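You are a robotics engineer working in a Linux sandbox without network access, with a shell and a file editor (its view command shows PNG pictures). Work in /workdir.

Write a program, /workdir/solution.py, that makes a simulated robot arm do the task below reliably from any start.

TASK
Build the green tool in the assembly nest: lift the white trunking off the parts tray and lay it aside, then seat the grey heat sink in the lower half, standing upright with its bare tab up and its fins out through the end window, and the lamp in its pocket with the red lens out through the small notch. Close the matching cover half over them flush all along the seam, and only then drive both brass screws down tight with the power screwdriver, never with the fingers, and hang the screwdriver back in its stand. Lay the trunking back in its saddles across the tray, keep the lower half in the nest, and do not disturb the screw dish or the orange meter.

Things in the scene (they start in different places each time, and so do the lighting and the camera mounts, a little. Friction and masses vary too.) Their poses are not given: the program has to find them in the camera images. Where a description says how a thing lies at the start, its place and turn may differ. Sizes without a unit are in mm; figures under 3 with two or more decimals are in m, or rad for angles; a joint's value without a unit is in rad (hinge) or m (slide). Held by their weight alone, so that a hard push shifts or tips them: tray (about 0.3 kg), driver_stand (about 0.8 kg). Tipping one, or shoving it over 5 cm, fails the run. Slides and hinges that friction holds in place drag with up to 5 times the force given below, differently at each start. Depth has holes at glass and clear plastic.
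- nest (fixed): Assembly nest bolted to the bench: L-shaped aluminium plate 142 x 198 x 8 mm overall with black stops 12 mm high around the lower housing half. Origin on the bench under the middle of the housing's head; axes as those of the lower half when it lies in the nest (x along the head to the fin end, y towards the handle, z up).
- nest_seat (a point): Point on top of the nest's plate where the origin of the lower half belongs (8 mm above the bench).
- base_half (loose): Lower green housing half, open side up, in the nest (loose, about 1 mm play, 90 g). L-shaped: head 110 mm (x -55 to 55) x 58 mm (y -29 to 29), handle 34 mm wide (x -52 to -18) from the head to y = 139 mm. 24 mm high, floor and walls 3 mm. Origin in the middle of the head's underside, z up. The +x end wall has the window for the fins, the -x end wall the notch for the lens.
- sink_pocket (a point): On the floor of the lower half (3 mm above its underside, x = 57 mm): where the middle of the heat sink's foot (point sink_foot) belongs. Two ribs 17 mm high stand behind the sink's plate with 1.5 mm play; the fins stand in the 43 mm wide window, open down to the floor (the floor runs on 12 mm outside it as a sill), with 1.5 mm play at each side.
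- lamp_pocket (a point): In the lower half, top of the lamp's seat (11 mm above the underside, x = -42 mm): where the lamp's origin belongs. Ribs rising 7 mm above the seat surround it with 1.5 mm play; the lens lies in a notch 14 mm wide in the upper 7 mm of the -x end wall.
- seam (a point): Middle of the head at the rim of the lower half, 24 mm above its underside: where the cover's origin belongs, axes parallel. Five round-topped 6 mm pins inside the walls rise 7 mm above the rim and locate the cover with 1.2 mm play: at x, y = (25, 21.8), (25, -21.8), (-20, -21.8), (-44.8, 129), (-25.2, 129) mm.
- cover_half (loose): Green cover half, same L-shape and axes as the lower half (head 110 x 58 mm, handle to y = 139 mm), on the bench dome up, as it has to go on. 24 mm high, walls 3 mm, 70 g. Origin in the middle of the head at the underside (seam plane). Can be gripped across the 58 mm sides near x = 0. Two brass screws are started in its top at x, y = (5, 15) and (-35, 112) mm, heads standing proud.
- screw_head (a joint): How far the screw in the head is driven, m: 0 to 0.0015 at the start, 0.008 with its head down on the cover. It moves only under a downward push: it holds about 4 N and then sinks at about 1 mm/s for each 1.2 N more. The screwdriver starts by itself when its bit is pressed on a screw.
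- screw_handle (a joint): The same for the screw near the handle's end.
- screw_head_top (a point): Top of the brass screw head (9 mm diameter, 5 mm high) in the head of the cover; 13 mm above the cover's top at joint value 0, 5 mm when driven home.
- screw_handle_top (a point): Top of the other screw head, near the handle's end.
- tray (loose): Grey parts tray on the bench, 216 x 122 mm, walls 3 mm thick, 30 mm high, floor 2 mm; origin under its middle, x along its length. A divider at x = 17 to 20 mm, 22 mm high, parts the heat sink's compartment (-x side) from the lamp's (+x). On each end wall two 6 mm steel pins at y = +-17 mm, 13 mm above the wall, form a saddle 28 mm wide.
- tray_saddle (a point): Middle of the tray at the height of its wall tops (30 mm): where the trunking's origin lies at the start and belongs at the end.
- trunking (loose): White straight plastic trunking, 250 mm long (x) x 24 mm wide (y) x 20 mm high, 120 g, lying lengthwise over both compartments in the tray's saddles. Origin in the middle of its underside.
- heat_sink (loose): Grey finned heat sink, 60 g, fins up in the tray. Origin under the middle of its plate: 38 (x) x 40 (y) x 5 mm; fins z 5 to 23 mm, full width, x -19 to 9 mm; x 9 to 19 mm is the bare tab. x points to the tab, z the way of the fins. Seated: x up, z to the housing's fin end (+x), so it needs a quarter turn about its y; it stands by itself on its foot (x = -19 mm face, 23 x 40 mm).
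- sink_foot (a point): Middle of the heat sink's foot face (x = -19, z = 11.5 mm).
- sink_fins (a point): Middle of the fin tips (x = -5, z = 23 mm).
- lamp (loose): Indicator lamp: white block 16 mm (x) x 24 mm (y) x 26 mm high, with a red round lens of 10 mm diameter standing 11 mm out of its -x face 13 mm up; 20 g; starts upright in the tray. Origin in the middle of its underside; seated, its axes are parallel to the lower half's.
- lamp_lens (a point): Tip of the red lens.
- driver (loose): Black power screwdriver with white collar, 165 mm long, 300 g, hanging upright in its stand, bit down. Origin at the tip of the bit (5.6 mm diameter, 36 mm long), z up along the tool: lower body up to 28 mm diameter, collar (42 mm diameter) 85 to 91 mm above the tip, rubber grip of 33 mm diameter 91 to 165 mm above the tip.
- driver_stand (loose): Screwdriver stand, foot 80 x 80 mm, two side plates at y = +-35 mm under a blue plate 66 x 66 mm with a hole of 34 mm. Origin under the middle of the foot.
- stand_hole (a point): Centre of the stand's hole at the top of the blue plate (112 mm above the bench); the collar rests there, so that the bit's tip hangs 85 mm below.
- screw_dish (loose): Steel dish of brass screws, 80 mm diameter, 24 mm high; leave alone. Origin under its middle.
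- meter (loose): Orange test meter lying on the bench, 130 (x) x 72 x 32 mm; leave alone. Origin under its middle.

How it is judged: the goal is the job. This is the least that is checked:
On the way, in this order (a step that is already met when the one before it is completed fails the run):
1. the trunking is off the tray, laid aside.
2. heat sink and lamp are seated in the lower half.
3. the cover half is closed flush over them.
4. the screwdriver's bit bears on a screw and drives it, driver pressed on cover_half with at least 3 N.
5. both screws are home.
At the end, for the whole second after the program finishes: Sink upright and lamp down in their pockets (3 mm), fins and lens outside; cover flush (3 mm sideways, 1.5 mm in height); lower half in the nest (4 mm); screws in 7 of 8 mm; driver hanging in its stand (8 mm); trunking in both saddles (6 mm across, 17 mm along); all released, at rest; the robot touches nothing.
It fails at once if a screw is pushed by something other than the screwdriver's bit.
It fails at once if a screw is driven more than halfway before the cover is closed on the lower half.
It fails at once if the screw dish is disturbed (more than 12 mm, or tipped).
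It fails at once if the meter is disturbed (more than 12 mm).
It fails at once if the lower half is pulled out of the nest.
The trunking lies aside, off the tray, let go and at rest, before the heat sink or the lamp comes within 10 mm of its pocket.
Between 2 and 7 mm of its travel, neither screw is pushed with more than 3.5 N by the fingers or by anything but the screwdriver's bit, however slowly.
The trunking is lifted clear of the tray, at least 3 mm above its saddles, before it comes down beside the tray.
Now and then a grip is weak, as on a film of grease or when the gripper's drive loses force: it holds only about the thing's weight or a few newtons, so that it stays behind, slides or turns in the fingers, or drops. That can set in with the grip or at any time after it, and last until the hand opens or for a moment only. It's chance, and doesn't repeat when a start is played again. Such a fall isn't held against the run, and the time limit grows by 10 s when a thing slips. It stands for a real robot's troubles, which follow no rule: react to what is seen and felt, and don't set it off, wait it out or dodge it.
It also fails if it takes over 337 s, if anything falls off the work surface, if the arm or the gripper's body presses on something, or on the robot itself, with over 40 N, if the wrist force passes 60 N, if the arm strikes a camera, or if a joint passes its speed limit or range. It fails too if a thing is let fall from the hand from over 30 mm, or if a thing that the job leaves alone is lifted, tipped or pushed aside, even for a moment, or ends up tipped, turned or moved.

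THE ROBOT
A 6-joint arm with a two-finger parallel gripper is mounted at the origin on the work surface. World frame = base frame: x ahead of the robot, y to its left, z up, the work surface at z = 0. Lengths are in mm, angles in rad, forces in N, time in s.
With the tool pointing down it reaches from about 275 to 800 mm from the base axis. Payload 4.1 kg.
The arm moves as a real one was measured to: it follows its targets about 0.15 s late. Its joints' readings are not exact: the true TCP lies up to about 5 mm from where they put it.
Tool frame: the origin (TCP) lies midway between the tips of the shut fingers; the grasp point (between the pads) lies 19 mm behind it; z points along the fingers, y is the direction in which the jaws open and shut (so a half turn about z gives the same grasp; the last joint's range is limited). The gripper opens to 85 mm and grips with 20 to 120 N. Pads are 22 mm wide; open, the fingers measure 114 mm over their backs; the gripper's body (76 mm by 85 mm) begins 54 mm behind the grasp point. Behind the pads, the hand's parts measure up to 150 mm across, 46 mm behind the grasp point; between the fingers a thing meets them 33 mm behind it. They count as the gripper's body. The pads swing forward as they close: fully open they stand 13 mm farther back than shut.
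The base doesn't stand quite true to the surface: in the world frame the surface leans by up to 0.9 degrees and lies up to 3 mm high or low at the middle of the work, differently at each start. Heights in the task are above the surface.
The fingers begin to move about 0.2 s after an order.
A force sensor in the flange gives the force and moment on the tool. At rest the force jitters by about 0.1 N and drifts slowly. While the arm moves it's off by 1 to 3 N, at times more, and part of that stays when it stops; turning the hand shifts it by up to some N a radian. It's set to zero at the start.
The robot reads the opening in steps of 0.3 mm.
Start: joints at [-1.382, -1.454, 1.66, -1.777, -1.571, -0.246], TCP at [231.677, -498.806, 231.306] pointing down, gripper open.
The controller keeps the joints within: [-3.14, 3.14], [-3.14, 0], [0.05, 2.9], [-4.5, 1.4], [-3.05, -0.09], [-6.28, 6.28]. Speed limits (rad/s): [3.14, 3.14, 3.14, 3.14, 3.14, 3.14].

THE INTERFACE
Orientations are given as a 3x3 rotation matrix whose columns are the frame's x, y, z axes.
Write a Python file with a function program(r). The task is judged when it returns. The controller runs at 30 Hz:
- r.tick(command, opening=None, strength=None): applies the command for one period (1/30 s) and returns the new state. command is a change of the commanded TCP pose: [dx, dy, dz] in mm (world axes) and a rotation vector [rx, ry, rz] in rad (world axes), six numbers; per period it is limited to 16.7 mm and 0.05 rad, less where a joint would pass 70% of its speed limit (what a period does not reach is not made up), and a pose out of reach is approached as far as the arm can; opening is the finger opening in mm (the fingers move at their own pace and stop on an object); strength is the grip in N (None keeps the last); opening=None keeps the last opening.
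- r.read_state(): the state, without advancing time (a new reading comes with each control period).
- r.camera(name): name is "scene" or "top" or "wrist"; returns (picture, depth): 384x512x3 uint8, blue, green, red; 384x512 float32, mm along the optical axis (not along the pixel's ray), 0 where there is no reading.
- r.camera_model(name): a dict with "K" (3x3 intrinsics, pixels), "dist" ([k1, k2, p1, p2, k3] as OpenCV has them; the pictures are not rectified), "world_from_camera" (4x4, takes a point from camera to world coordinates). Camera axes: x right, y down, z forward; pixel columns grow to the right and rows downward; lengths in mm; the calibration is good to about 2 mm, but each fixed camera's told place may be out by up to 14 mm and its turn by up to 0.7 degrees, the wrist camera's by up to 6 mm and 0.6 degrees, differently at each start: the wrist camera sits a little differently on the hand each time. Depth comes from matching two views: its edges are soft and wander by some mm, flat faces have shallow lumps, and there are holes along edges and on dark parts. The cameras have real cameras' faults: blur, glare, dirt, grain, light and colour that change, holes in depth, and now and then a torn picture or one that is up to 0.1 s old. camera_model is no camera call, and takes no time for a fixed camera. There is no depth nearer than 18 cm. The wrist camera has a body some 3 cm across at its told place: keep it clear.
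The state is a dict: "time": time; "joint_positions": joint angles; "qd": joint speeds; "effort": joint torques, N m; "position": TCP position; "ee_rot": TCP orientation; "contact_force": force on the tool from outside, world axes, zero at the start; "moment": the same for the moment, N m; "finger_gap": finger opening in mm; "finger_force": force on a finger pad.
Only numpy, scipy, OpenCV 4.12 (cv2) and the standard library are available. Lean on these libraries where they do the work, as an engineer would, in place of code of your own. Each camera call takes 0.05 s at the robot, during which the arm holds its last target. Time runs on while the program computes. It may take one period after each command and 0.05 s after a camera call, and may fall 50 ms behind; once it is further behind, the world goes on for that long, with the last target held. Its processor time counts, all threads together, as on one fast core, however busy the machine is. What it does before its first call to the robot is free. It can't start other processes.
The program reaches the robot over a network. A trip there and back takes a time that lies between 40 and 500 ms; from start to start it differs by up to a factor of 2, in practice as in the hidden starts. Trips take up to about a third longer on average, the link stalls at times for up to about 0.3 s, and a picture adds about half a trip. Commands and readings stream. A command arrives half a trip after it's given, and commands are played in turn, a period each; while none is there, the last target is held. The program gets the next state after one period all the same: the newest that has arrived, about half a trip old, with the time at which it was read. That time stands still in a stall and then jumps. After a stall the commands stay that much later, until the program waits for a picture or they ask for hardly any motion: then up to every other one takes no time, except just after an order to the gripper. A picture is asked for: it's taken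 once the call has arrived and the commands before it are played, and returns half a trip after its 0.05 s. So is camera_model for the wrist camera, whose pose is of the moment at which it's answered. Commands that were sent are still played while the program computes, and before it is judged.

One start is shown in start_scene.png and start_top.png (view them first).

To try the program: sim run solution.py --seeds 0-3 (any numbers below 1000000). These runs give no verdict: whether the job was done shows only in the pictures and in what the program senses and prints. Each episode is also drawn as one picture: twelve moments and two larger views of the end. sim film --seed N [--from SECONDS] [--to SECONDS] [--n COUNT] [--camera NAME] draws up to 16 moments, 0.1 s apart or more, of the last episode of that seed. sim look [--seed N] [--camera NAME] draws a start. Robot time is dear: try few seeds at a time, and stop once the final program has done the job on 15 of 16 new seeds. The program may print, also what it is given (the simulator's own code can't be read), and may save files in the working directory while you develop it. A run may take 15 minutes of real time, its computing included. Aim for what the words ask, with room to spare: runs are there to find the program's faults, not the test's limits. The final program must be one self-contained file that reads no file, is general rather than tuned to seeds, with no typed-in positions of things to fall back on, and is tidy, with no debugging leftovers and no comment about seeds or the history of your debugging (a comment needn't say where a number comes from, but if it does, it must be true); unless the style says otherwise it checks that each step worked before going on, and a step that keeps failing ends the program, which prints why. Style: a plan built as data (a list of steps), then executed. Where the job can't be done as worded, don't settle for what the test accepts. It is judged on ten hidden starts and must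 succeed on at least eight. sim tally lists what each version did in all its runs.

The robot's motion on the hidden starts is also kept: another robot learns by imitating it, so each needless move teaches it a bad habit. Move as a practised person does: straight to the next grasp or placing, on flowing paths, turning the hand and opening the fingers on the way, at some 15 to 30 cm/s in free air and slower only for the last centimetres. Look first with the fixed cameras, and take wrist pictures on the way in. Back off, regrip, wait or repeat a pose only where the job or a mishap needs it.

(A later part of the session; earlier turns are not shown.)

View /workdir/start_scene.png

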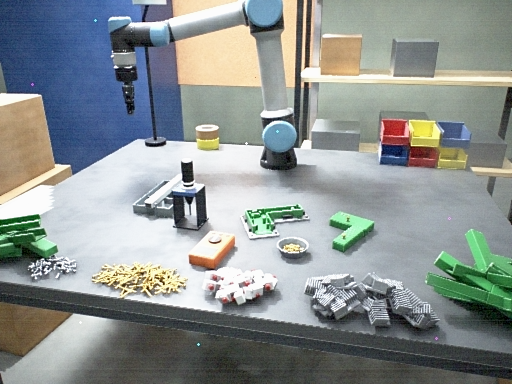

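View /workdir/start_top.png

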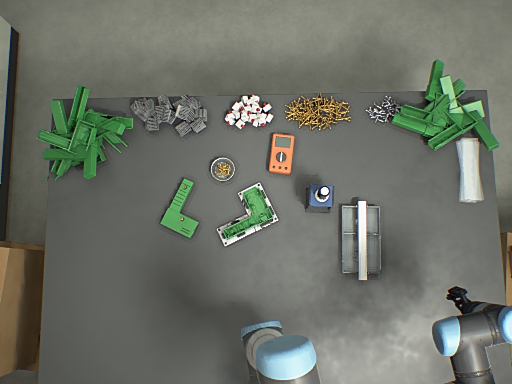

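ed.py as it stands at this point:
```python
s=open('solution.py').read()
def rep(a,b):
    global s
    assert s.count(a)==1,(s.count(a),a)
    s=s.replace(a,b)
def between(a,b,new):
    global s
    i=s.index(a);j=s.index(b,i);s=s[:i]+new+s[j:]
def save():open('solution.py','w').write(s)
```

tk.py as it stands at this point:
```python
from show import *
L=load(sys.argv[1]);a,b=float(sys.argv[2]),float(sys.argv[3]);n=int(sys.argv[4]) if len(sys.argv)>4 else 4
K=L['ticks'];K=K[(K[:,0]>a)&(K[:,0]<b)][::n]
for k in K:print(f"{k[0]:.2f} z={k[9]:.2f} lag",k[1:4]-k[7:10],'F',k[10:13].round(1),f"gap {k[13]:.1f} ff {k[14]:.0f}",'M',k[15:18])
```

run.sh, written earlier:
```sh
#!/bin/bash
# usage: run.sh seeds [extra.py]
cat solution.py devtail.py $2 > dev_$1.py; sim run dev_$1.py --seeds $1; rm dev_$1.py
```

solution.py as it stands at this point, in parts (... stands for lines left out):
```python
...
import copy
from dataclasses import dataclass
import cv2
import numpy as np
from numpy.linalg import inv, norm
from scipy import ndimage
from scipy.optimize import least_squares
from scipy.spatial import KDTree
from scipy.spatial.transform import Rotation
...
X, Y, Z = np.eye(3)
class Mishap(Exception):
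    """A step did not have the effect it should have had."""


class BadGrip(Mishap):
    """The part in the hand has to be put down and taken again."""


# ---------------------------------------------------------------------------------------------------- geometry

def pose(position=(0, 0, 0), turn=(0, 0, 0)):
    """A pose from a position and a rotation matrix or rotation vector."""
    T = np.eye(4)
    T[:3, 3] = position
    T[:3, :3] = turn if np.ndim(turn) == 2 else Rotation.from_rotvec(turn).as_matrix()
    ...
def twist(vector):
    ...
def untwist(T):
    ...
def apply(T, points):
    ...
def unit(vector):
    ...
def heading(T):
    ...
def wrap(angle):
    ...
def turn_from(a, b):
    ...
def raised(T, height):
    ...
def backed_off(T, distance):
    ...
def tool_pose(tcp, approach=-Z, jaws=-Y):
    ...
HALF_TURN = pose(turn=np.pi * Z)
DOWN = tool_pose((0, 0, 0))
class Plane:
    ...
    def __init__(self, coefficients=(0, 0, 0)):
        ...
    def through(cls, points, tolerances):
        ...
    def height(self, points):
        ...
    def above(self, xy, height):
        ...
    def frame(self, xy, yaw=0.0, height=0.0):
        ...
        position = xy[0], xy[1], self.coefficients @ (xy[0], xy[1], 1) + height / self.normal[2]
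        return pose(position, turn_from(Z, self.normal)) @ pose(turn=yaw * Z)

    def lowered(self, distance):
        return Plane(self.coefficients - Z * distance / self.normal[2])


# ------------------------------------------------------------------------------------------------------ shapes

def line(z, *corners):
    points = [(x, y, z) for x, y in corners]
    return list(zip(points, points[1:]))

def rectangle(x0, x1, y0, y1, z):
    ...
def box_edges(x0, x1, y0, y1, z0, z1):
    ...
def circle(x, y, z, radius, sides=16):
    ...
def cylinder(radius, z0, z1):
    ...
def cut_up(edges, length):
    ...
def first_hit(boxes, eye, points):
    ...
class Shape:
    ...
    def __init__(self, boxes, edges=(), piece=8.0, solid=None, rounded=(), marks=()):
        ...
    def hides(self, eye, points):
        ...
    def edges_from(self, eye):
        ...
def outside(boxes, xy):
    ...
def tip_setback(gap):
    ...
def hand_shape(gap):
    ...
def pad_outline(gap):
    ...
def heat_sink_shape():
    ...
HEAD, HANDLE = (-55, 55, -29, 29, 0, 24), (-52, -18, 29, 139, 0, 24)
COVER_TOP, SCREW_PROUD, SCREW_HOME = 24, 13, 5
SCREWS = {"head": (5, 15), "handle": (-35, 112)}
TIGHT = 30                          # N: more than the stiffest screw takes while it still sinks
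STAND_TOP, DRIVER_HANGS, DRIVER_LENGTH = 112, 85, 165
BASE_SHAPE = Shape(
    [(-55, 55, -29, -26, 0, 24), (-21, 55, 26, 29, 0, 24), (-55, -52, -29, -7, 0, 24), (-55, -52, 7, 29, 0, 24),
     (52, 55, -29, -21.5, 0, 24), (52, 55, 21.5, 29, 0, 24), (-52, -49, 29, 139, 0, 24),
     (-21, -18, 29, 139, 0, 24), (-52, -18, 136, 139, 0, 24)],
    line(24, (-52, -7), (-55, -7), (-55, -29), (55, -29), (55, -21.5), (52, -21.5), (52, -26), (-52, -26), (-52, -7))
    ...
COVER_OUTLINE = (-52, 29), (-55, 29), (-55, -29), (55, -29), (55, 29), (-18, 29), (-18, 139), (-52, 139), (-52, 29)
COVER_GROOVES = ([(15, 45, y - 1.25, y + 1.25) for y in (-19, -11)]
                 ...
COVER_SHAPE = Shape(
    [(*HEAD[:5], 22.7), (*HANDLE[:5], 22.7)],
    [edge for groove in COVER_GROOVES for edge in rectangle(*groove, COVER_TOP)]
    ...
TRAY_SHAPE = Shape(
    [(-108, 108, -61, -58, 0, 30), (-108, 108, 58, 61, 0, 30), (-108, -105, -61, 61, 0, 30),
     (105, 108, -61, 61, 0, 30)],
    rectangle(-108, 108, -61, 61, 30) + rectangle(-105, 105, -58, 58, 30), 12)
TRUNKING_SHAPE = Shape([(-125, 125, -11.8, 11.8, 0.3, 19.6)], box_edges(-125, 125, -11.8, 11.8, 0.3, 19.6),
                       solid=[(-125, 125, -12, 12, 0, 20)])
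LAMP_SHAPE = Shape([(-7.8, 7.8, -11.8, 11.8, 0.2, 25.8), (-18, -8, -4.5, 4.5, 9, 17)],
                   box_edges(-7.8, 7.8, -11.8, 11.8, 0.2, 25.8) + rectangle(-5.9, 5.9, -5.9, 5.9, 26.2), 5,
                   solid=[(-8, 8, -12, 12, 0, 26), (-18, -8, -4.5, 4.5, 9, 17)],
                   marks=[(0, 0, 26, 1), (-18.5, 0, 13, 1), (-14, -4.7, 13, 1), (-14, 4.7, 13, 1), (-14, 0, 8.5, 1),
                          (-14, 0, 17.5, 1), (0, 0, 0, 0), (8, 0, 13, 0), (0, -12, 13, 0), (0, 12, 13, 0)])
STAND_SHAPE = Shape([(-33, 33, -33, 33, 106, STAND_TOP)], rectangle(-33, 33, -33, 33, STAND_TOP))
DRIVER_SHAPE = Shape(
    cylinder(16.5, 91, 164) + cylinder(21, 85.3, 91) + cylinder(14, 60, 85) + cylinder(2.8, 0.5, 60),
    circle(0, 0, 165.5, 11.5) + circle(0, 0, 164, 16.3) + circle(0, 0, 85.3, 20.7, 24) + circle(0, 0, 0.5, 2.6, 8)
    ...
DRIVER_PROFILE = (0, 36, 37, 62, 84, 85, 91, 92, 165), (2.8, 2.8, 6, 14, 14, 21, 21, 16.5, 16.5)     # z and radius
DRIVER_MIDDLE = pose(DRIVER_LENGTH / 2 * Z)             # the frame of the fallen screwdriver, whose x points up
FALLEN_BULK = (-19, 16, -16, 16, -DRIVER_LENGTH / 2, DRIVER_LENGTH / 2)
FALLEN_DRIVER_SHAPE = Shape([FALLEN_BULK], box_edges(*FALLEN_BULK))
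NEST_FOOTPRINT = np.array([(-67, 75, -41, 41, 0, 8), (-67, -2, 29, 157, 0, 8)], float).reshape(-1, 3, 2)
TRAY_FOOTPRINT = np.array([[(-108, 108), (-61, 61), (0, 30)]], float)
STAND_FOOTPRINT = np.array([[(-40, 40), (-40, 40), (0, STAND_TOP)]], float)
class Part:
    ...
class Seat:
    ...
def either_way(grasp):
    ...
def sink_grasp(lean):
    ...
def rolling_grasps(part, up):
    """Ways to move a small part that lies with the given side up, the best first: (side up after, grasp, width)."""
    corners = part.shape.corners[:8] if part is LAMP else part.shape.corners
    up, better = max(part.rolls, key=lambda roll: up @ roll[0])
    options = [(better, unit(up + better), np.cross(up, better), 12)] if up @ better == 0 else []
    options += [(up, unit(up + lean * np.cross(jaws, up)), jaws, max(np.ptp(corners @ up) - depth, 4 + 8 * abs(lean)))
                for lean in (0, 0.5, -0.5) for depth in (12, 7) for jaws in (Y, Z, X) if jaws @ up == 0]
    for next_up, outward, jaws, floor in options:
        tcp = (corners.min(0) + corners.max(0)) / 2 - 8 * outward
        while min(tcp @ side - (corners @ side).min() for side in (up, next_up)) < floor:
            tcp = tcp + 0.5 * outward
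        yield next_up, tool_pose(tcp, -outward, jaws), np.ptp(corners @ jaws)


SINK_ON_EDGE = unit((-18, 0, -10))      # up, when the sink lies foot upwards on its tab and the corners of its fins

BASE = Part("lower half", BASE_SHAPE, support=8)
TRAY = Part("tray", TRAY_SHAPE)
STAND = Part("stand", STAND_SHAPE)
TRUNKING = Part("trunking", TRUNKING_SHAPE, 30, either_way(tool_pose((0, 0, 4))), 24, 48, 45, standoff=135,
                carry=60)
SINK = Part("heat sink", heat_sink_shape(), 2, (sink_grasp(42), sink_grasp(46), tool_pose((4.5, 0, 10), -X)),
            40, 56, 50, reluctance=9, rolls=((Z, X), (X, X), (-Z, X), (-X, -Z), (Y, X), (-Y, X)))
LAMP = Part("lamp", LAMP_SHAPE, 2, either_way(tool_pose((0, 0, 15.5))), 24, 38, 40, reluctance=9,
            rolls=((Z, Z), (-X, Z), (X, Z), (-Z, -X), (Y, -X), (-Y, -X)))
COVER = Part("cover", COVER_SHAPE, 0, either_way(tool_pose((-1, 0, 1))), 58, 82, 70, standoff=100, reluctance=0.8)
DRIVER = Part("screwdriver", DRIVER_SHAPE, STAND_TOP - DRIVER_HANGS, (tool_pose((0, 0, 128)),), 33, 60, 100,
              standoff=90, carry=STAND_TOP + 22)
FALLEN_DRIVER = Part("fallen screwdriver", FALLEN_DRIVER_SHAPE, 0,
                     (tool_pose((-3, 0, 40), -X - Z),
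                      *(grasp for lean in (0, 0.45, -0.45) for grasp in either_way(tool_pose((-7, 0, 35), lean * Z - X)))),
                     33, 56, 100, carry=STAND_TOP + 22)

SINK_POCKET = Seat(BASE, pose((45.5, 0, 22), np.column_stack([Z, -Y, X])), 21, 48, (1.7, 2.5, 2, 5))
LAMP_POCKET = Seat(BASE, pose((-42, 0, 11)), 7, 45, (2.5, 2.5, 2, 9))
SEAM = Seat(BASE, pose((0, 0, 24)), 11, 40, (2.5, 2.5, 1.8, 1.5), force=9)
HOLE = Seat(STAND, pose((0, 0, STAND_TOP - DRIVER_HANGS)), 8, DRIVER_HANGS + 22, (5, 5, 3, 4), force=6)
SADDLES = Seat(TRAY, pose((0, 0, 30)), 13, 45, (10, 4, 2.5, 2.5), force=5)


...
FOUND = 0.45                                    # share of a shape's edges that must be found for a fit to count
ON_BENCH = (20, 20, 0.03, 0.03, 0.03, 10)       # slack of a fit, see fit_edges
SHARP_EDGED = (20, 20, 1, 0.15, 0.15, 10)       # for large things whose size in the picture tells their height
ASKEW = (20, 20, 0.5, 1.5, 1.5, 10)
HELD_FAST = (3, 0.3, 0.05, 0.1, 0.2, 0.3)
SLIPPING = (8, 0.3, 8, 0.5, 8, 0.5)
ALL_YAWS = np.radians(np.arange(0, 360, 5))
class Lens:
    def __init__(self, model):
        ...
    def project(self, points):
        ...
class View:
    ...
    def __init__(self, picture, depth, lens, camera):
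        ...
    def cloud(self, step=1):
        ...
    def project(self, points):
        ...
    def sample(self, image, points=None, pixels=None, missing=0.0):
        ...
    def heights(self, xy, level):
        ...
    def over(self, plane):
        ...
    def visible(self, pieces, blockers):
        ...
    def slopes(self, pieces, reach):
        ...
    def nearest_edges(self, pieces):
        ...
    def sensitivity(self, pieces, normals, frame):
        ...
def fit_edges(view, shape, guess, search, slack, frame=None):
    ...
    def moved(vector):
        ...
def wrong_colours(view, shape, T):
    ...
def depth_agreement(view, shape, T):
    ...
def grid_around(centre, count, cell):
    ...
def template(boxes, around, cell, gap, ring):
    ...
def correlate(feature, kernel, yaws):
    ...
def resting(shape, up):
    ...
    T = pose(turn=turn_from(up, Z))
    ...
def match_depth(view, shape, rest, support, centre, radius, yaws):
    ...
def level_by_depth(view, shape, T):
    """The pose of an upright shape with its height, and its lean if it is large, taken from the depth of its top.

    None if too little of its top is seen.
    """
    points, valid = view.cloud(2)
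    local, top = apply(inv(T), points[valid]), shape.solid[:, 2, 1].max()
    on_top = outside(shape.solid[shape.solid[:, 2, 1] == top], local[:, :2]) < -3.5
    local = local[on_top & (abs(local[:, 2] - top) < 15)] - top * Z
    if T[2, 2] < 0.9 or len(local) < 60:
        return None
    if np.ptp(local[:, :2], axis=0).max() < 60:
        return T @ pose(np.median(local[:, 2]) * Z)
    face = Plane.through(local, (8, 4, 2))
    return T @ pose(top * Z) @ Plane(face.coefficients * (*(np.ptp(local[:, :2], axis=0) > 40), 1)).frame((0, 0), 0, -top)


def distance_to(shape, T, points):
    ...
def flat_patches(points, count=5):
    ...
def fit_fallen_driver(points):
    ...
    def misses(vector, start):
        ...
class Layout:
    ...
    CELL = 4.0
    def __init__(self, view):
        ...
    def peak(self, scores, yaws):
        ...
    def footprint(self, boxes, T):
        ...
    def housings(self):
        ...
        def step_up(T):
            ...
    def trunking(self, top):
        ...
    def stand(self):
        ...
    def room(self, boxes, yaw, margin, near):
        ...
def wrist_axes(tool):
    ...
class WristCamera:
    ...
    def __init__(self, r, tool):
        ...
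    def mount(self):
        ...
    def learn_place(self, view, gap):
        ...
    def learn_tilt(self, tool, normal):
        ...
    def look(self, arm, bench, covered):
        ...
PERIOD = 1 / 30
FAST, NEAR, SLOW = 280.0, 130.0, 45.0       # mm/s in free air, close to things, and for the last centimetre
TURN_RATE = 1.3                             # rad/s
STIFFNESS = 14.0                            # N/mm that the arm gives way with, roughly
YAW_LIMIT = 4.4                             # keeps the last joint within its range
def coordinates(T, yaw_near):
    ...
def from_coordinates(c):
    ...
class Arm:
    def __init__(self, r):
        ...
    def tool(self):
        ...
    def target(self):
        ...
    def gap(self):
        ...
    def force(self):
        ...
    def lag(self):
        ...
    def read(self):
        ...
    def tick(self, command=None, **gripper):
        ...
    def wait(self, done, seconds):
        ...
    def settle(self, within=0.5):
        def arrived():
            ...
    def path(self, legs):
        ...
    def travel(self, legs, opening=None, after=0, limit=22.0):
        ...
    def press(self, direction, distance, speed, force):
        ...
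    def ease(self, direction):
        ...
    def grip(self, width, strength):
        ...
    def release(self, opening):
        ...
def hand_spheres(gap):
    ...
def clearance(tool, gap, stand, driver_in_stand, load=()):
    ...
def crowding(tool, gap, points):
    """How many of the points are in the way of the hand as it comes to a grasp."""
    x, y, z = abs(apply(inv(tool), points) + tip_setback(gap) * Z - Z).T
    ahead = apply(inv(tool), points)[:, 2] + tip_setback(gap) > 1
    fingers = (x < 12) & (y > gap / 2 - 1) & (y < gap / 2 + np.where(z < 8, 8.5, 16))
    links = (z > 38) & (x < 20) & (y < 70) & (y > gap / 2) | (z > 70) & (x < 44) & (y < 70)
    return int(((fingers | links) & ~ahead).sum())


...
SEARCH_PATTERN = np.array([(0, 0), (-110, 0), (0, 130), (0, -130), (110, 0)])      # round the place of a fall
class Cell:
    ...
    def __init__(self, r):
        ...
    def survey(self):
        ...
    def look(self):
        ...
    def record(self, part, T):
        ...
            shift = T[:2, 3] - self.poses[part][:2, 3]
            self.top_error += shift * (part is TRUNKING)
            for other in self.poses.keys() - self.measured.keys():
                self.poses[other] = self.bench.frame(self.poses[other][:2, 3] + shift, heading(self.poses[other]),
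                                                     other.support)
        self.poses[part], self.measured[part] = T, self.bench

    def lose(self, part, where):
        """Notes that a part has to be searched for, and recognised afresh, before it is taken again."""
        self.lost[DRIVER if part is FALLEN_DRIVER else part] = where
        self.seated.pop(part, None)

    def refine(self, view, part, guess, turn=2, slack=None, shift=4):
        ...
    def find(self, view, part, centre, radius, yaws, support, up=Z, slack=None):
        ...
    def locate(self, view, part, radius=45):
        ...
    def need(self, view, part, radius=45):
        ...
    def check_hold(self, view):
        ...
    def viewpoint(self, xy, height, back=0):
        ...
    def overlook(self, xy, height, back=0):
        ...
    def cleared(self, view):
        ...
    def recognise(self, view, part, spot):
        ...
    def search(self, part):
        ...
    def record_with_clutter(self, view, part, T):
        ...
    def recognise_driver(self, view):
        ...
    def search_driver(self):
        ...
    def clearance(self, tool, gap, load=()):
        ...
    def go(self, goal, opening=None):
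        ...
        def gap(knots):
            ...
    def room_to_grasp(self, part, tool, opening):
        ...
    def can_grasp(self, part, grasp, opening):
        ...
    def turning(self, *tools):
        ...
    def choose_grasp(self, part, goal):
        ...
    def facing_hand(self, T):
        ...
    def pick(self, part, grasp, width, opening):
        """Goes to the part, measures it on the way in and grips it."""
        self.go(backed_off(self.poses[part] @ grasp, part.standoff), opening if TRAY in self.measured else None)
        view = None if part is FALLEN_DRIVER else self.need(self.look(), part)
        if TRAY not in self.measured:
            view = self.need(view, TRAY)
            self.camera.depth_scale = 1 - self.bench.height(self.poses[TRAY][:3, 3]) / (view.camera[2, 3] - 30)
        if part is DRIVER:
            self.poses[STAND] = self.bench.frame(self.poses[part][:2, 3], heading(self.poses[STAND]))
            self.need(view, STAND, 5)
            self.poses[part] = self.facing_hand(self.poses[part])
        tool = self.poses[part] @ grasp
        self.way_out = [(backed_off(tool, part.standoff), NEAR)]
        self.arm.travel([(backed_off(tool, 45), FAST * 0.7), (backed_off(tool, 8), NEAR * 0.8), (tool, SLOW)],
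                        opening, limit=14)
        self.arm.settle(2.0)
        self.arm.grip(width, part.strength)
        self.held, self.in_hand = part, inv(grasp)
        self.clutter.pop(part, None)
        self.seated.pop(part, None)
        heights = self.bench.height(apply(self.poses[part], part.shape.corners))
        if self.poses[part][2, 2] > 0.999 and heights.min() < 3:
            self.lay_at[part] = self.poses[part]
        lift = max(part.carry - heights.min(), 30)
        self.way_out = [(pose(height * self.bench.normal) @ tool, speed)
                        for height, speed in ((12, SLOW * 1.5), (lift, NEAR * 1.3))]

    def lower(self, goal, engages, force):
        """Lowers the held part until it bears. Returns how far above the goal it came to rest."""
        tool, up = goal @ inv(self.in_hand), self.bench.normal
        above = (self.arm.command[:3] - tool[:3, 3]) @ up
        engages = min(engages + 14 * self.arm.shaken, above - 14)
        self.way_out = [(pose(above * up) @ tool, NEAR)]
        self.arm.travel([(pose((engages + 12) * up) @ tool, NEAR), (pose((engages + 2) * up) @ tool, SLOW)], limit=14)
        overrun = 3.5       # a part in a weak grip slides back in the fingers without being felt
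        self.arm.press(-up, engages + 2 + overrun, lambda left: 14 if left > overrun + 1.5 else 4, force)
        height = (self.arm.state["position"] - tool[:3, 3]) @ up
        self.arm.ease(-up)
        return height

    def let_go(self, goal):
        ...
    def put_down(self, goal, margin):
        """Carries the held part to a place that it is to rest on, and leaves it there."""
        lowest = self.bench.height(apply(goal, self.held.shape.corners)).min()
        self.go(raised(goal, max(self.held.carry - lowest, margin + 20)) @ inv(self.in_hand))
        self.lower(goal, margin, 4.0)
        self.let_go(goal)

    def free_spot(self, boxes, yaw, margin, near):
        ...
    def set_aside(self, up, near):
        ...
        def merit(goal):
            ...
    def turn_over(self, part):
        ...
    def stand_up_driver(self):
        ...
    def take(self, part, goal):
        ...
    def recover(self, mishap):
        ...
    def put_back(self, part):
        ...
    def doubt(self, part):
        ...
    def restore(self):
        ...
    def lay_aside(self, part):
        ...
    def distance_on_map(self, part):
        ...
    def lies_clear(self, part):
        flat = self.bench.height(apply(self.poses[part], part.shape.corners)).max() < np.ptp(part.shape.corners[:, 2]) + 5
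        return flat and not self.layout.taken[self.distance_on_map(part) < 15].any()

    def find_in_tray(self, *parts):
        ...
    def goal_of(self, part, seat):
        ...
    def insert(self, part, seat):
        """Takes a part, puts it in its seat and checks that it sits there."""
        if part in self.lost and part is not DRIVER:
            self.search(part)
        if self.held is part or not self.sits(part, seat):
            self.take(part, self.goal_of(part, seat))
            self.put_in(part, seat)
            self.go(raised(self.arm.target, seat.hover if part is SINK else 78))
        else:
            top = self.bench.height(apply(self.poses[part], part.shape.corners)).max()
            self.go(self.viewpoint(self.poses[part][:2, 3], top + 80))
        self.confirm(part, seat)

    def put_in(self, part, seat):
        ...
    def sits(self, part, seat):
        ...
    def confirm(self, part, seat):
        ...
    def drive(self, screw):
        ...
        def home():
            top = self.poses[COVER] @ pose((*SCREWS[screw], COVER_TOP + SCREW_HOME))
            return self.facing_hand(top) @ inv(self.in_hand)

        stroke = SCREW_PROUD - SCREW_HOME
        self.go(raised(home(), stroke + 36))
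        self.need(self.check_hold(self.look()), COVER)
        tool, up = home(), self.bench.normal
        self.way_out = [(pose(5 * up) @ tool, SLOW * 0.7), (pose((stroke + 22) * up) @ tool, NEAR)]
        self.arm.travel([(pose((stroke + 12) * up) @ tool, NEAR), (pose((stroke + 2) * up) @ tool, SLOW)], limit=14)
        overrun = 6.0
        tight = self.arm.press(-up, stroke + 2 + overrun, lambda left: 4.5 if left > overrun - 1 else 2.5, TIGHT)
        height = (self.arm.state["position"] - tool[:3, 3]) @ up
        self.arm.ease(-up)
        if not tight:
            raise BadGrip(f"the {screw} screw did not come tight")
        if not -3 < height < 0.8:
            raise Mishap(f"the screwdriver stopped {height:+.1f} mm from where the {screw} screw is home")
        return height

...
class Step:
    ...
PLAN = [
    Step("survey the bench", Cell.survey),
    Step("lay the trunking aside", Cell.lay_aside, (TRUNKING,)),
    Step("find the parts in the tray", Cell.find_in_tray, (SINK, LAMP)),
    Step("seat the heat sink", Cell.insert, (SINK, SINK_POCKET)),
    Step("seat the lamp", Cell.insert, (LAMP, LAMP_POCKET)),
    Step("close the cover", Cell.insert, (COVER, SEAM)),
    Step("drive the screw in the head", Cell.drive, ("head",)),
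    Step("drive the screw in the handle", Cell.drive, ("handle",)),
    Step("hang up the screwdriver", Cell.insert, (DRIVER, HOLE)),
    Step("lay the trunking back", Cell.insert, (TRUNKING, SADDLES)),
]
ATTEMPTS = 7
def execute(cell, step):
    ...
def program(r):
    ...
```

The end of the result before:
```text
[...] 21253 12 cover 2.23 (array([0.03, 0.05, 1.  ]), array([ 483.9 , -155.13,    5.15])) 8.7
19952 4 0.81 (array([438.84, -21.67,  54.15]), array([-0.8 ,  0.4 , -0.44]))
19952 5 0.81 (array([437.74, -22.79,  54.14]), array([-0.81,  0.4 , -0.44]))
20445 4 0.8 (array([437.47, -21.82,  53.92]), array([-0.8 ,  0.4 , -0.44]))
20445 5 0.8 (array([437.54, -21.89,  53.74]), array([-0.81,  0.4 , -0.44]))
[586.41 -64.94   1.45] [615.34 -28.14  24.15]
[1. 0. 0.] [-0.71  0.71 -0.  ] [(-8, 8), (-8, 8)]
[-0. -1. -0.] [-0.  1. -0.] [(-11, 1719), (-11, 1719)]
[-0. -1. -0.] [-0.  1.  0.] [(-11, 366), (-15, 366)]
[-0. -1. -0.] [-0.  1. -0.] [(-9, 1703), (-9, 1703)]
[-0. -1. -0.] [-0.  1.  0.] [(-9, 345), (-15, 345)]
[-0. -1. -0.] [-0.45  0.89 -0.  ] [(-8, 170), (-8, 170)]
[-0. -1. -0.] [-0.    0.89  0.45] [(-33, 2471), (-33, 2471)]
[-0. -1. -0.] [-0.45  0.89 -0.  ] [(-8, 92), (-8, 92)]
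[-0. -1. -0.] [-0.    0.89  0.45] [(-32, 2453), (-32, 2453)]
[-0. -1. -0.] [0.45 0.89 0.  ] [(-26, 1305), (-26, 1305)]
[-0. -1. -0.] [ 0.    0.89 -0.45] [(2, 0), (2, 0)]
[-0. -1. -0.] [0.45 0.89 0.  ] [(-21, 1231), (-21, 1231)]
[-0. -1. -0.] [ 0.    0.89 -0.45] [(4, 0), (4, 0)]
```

```bash
cd /workdir && cat > e1.py <<'E'
from ed import *
rep('''is home")
        return height
''','''is home")
''')
between('''    x, y, z = abs(apply(inv(tool), points) + tip''',"# ------------------------------------------------------------------"[:30],
'''    local = apply(inv(tool), points)
    x, y, behind = abs(local[:, 0]), abs(local[:, 1]), 1 - tip_setback(gap) - local[:, 2]
    fingers = (behind > 0) & (x < 12) & (y > gap / 2 - 1) & (y < gap / 2 + np.where(behind < 8, 8.5, 16))
    links = (behind > 38) & (x < 20) & (y > gap / 2) & (y < 70)
    body = (behind > 70) & (x < 44) & (y < 70)
    return int((fingers | links | body).sum())


''')
rep('''    return T @ pose(top * Z) @ Plane(face.coefficients * (*(np.ptp(local[:, :2], axis=0) > 40), 1)).frame((0, 0), 0, -top)
''','''    wide = np.ptp(local[:, :2], axis=0) > 40
    return T @ pose(top * Z) @ Plane(face.coefficients * (*wide, 1)).frame((0, 0), 0, -top)
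''')
between("FALLEN_DRIVER = Part(","SINK_POCKET =",
'''FALLEN_GRASPS = [tool_pose((-3, 0, 40), -X - Z)]        # the first suits the stand, the others only laying it down
FALLEN_GRASPS += [grasp for lean in (0, 0.45, -0.45) for grasp in either_way(tool_pose((-7, 0, 35), lean * Z - X))]
FALLEN_DRIVER = Part("fallen screwdriver", FALLEN_DRIVER_SHAPE, 0, tuple(FALLEN_GRASPS), 33, 56, 100,
                     carry=STAND_TOP + 22)

''')
rep('''        flat = self.bench.height(apply(self.poses[part], part.shape.corners)).max() < np.ptp(part.shape.corners[:, 2]) + 5
''','''        flat = self.heights_of(part, self.poses[part]).max() < np.ptp(part.shape.corners[:, 2]) + 5
''')
rep("self.bench.height(apply(self.poses[part], part.shape.corners)).max()","self.heights_of(part, self.poses[part]).max()")
rep("self.bench.height(apply(self.poses[part], part.shape.corners))","self.heights_of(part, self.poses[part])")
rep("self.bench.height(apply(goal, self.held.shape.corners)).min()","self.heights_of(self.held, goal).min()")
rep('''    def lose(self, part''','''    def heights_of(self, part, T):
        """How far above the bench the corners of a part lie."""
        return self.bench.height(apply(T, part.shape.corners))

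    def lose(self, part''')
save()
E
python3 e1.py; awk 'length>120{print FILENAME": "FNR": "length}' solution.py; python3 -m pyflakes solution.py 2>&1 | head; grep -n "^# ---" solution.py; (./run.sh 1 > o1.txt &  ./run.sh 3 > o2.txt & ./run.sh 30-31 > o3.txt; wait); cat o1.txt o2.txt o3.txt
```

```text
29:# ---------------------------------------------------------------------------------------------------- geometry
117:# ------------------------------------------------------------------------------------------------------ shapes
267:# -------------------------------------------------------------------------------------------- parts and places
349:# ------------------------------------------------------------------------------------------------------ vision
757:# ------------------------------------------------------------------------------------------------------ motion
942:# ---------------------------------------------------------------------------------------------------- the work
seed 1: ran (98.13 s, 1.02 s of it while the program computed)
  peaks (forces smoothed over 0.04 s; joint_speed as a share of its limit): {'wrist_N': 30.74, 'joint_speed': 0.61}
  printed:
       1.0 s  done: survey the bench
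      13.2 s  done: lay the trunking aside
      13.2 s  done: find the parts in the tray
      18.5 s  seat the heat sink: the part slipped out of the fingers
      31.8 s  done: seat the heat sink
      44.9 s  done: seat the lamp
      57.8 s  done: close the cover
      69.6 s  done: drive the screw in the head
      76.0 s  done: drive the screw in the handle
      84.0 s  done: hang up the screwdriver
      96.8 s  done: lay the trunking back
    The tool is assembled.
    log 23150_133_946 real 431
seed 1 drawn, picture: /workdir/pics/film_43_1.png
1 run
seed 3: ran (105.76 s, 1.2 s of it while the program computed)
  peaks (forces smoothed over 0.04 s; joint_speed as a share of its limit): {'wrist_N': 33.56, 'joint_speed': 0.53}
  printed:
       0.9 s  done: survey the bench
      11.2 s  done: lay the trunking aside
      11.2 s  done: find the parts in the tray
      24.7 s  done: seat the heat sink
      37.2 s  done: seat the lamp
      48.3 s  done: close the cover
      59.7 s  drive the screw in the head: the head screw did not come tight
      78.0 s  done: drive the screw in the head
      84.6 s  done: drive the screw in the handle
      92.8 s  done: hang up the screwdriver
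     104.4 s  done: lay the trunking back
    The tool is assembled.
    log 23152_132_630 real 433
seed 3 drawn, picture: /workdir/pics/film_42_3.png
1 run
seed 30: ran (90.11 s, 1.22 s of it while the program computed)
  peaks (forces smoothed over 0.04 s; joint_speed as a share of its limit): {'wrist_N': 29.3, 'joint_speed': 0.57}
  printed:
       0.8 s  done: survey the bench
      10.8 s  done: lay the trunking aside
      10.8 s  done: find the parts in the tray
      24.1 s  done: seat the heat sink
      37.9 s  done: seat the lamp
      51.9 s  done: close the cover
      63.9 s  done: drive the screw in the head
      70.1 s  done: drive the screw in the handle
      77.4 s  done: hang up the screwdriver
      88.8 s  done: lay the trunking back
    The tool is assembled.
    log 23082_129_767 real 362
seed 31: ran (89.83 s, 0.98 s of it while the program computed)
  peaks (forces smoothed over 0.04 s; joint_speed as a share of its limit): {'wrist_N': 30.39, 'joint_speed': 0.56}
  printed:
       0.9 s  done: survey the bench
      15.8 s  done: lay the trunking aside
      15.8 s  done: find the parts in the tray
      28.3 s  done: seat the heat sink
      40.1 s  done: seat the lamp
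      52.3 s  done: close the cover
      63.3 s  done: drive the screw in the head
      69.2 s  done: drive the screw in the handle
      76.6 s  done: hang up the screwdriver
      88.5 s  done: lay the trunking back
    The tool is assembled.
    log 23072_127_882 real 353
seed 30 drawn, picture: /workdir/pics/film_41_30.png
seed 31 drawn, picture: /workdir/pics/film_41_31.png
2 run
```

```bash
cd /workdir && python3 show.py 23152 | cut -c1-150 | awk '$1>48 && $1<86'; python3 tk.py 23152 55.5 60 5;  python3 show.py 23072 | cut -c1-150 | awk '$1<16'
```

View /workdir/pics/film_42_3.png

```text
  48.3 look 12 tcp [554.79 -58.02 111.2 ] normal [-1.2  -0.11] z0 -0.1 tilt [-0.22  0.17] shift [ 0.47  0.58 -3.   -0.07]
  48.3    fit cover q=0.67 moved [ 0.1  -0.22 -0.01  0.02  0.01  0.28] at [555.59 -57.56  32.01] 23.0
  49.5 go -> None gap 60.1
  50.1 look 13 tcp [ 670.36 -136.5   247.  ] normal [-1.22 -0.08] z0 1.9 tilt [-0.22  0.16] shift [ 0.47  0.58 -3.   -0.07]
  50.1    depth screwdriver [0.73] up [0. 0. 1.]
  50.1    fit screwdriver q=0.84 moved [ 0.45 -2.47 -0.    0.01 -0.   -0.  ] at [ 676.7  -137.33   29.03] 30.5
  50.1    depth stand [0.36] up [0. 0. 1.]
  50.1    fit stand q=0.92 moved [2.42 3.87 0.   0.   0.   0.36] at [ 678.77 -137.27    2.07] 5.3
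  52.0 grip -> None gap 31.1
  53.8 go -> None gap 32.0
  54.2 look 14 tcp [550.95 -42.39 232.72] normal [-1.22 -0.12] z0 -0.1 tilt [-0.22  0.16] shift [ 0.47  0.58 -3.   -0.07]
  54.2    fit screwdriver q=0.73 moved [ 0.08 -0.14  0.02  0.02  0.25 -0.  ] at [554.01 -41.43 104.74] 23.0
  54.2    fit screwdriver q=0.77 moved [-0.42 -0.05  0.85  0.08  0.54 -0.01] at [554.14 -41.32 103.92] 23.0
  54.2    fit cover q=0.76 moved [ 0.03  0.05 -0.61  0.05 -0.01 -0.03] at [555.6  -57.5   31.47] 23.0
  59.7 press -> False gap 32.0
  61.3 go -> None gap 32.0
  67.5 press -> False gap 32.0
  67.5 lower -> -3.381931242609195 gap 32.0
  68.0 release -> None gap 47.6
  68.0 recover -> None gap 47.6
  69.0 go -> None gap 55.8
  69.6 look 15 tcp [ 673.55 -137.63  246.99] normal [-1.22 -0.1 ] z0 1.9 tilt [-0.22  0.16] shift [ 0.47  0.58 -3.   -0.07]
  69.6    fit screwdriver q=0.84 moved [-0.43 -0.26  0.    0.   -0.01  0.22] at [ 677.91 -137.7    28.66] 23.2
  69.6    fit stand q=0.92 moved [0.97 0.53 0.   0.   0.   0.01] at [ 678.83 -137.09    2.04] 5.3
  71.5 grip -> None gap 31.1
  73.3 go -> None gap 31.1
  73.7 look 16 tcp [550.93 -42.5  232.19] normal [-1.21 -0.11] z0 -0.1 tilt [-0.22  0.16] shift [ 0.47  0.58 -3.   -0.07]
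  73.7    fit screwdriver q=0.78 moved [ 0.08 -0.12  0.01  0.    0.24 -0.  ] at [554.02 -41.47 104.22] 23.0
  73.7    fit screwdriver q=0.79 moved [-0.38  0.    0.86  0.07  0.73 -0.  ] at [554.61 -41.18 103.39] 23.0
  73.7    fit cover q=0.81 moved [ 0.13  0.04 -0.15  0.08 -0.03 -0.  ] at [555.71 -57.41  31.32] 23.0
  78.0 press -> True gap 31.1
  79.3 go -> None gap 31.1
  79.8 look 17 tcp [476.32  30.88 231.03] normal [-1.2  -0.15] z0 -1.2 tilt [-0.22  0.16] shift [ 0.47  0.58 -3.   -0.07]
  79.8    fit screwdriver q=0.75 moved [ 0.05  0.03  0.01  0.03  0.14 -0.  ] at [479.23  32.05 103.05] 23.0
  79.8    fit screwdriver q=0.74 moved [-0.29  0.09  0.59  0.08  0.34 -0.  ] at [479.29  32.14 102.48] 23.0
  79.8    fit cover q=0.76 moved [-0.6  -0.27  0.79  0.06 -0.02  0.07] at [555.25 -57.91  32.38] 23.1
  84.6 press -> True gap 31.1
55.51 z=198.61 lag [ 0.19 -0.06 -0.77] F [-2.2 -0.  -3.6] gap 32.0 ff 48 M [0.01 0.03 0.01]
55.67 z=197.92 lag [ 0.19 -0.05 -0.83] F [-1.9 -0.4 -3. ] gap 32.0 ff 48 M [ 0.02  0.03 -0.  ]
55.84 z=197.13 lag [ 0.19 -0.06 -0.8 ] F [-2.2 -0.1 -3. ] gap 32.0 ff 48 M [ 0.01  0.03 -0.  ]
56.00 z=196.43 lag [ 0.19 -0.06 -0.84] F [-1.8 -0.1 -3.2] gap 32.0 ff 48 M [0.01 0.03 0.01]
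56.17 z=195.87 lag [ 0.08 -0.05 -1.04] F [-2.5  0.5  1.6] gap 32.0 ff 48 M [ 0.2  0.2 -0. ]
56.34 z=195.48 lag [-0.09 -0.03 -1.4 ] F [-2.7  0.1  4.2] gap 32.0 ff 48 M [0.28 0.21 0.  ]
56.51 z=194.86 lag [-0.15 -0.04 -1.52] F [-2.1  0.1  4.4] gap 32.0 ff 48 M [ 0.31  0.16 -0.  ]
56.67 z=194.11 lag [-0.16 -0.04 -1.52] F [-1.9  0.4  4.4] gap 32.0 ff 48 M [0.31 0.16 0.  ]
56.84 z=193.31 lag [-0.13 -0.03 -1.47] F [-1.9  0.5  3.8] gap 32.0 ff 48 M [0.27 0.15 0.  ]
57.01 z=192.55 lag [-0.13 -0.03 -1.47] F [-2.  -0.   4.3] gap 32.0 ff 48 M [ 0.27  0.14 -0.  ]
57.17 z=191.84 lag [-0.13 -0.03 -1.5 ] F [-2.2  0.4  4. ] gap 32.0 ff 48 M [ 0.28  0.14 -0.  ]
57.33 z=191.09 lag [-0.12 -0.04 -1.5 ] F [-2.   0.7  4.1] gap 32.0 ff 48 M [0.28 0.15 0.01]
57.51 z=190.30 lag [-0.13 -0.03 -1.47] F [-1.4  0.3  4.3] gap 32.0 ff 48 M [0.28 0.14 0.  ]
57.67 z=189.56 lag [-0.13 -0.03 -1.4 ] F [-1.3  0.3  4.2] gap 32.0 ff 48 M [0.29 0.15 0.01]
57.84 z=188.82 lag [-0.13 -0.04 -1.08] F [-1.8  0.5  3.7] gap 32.0 ff 48 M [0.29 0.15 0.  ]
58.01 z=188.30 lag [-0.14 -0.04 -0.98] F [-1.8  0.3  4.2] gap 32.0 ff 48 M [ 0.31  0.15 -0.  ]
58.17 z=187.87 lag [-0.14 -0.04 -0.97] F [-2.1  0.5  4.6] gap 32.0 ff 48 M [0.28 0.14 0.  ]
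58.33 z=187.47 lag [-0.14 -0.04 -0.99] F [-2.   0.4  4.5] gap 32.0 ff 48 M [0.31 0.15 0.  ]
58.51 z=187.04 lag [-0.14 -0.04 -0.97] F [-2.1  0.7  4.1] gap 32.0 ff 48 M [0.32 0.16 0.  ]
58.67 z=186.63 lag [-0.14 -0.05 -0.97] F [-2.1  0.6  4.2] gap 32.0 ff 48 M [0.3  0.16 0.  ]
58.83 z=186.23 lag [-0.14 -0.04 -0.99] F [-2.6  0.9  4. ] gap 32.0 ff 48 M [0.32 0.17 0.  ]
59.01 z=185.78 lag [-0.13 -0.05 -0.96] F [-2.4  0.9  3.6] gap 32.0 ff 48 M [0.31 0.15 0.  ]
59.17 z=185.39 lag [-0.14 -0.04 -0.99] F [-2.6  0.5  4. ] gap 32.0 ff 48 M [0.34 0.17 0.01]
59.34 z=184.96 lag [-0.14 -0.04 -0.97] F [-2.3  0.4  3.8] gap 32.0 ff 48 M [0.29 0.16 0.01]
59.51 z=184.53 lag [-0.14 -0.05 -0.96] F [-2.2  0.3  4.1] gap 32.0 ff 48 M [0.3  0.15 0.  ]
59.67 z=184.12 lag [-0.14 -0.05 -0.78] F [-2.2  0.5  4.6] gap 32.0 ff 48 M [0.31 0.16 0.  ]
59.84 z=183.79 lag [-0.16 -0.05  0.55] F [-2.3  0.6  3.9] gap 32.0 ff 48 M [ 0.3   0.15 -0.  ]
   0.0    fit stand q=0.66 moved [-0.01  1.74  0.   -0.   -0.   21.76] at [ 624.97 -238.55    7.05] -12.3
   0.0    fit stand q=0.86 moved [ 1.45  3.36  0.   -0.   -0.    3.56] at [ 626.06 -236.97    7.09] -7.4
   0.0    fit stand q=0.57 moved [-2.05  4.39 -0.    0.    0.   -7.18] at [ 621.14 -236.08    6.99] 3.8
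   0.0    fit stand q=0.62 moved [-10.38   2.9   -0.    -0.     0.    -7.1 ] at [ 613.77 -243.4     6.76] 26.9
   0.9    fit pads q=0.90 moved [ 3.05  4.55 -1.32 -0.   -0.    0.71] at [ 3.05  4.55 -1.32] 0.7
   0.9 look 1 tcp [ 231.68 -498.81  231.3 ] normal [-0.35  0.2 ] z0 -3.9 tilt [-0.04 -0.06] shift [ 3.05  4.55 -1.32  0.71]
   4.3 go -> None gap 85.4
   4.8    fit pads q=0.92 moved [ 0.07 -0.   -0.11 -0.   -0.    0.02] at [ 3.12  4.55 -1.43] 0.7
   4.8 look 2 tcp [539.99 275.98 168.99] normal [-1.05  0.04] z0 4.7 tilt [ 0.12 -0.13] shift [ 3.09  4.55 -1.38  0.72]
   4.8    depth trunking [0.83] up [0. 0. 1.]
   4.8    fit trunking q=0.98 moved [ 1.2  -1.93 -0.    0.   -0.01 -0.59] at [523.48 276.28  34.43] 8.4
   4.8    depth tray [0.54] up [0. 0. 1.]
   4.8    fit tray q=0.85 moved [-0.28  0.41  0.17  0.03 -0.09 -0.64] at [527.14 276.64   4.67] 8.4
   7.0 grip -> None gap 22.9
   8.2 go -> None gap 23.5
  13.4 press -> True gap 23.8
  13.5 lower -> -2.3324347979419704 gap 23.8
  13.9 release -> None gap 36.9
  15.2 go -> None gap 41.8
  15.8 look 3 tcp [504.72 275.55 134.09] normal [-1.07  0.03] z0 4.3 tilt [ 0.13 -0.13] shift [ 3.09  4.55 -1.38  0.72]
  15.8    fit trunking q=0.84 moved [-0.06 -1.52 -0.    0.01  0.    0.5 ] at [503.65 386.78   4.18] 8.9
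  15.8    fit tray q=0.91 moved [ 0.2   0.14 -0.11  0.03 -0.    0.  ] at [527.32 276.81   4.74] 8.4
  15.8    depth heat sink [0.77 0.53 0.77 0.53] up [0. 0. 1.]
  15.8    fit heat sink q=0.76 moved [-0.96  1.97  0.   -0.    0.    2.08] at [483.55 273.53   5.86] 102.1
  15.8    fit heat sink q=0.74 moved [ 0.77 -1.83  0.    0.   -0.    2.21] at [485.65 263.74   5.9 ] -77.8
  15.8    depth lamp [0.82 0.56 0.56 0.56] up [0. 0. 1.]
  15.8    fit lamp q=0.87 moved [-0.29 -2.22  0.   -0.    0.   -8.31] at [596.17 288.75   7.96] 21.7
```

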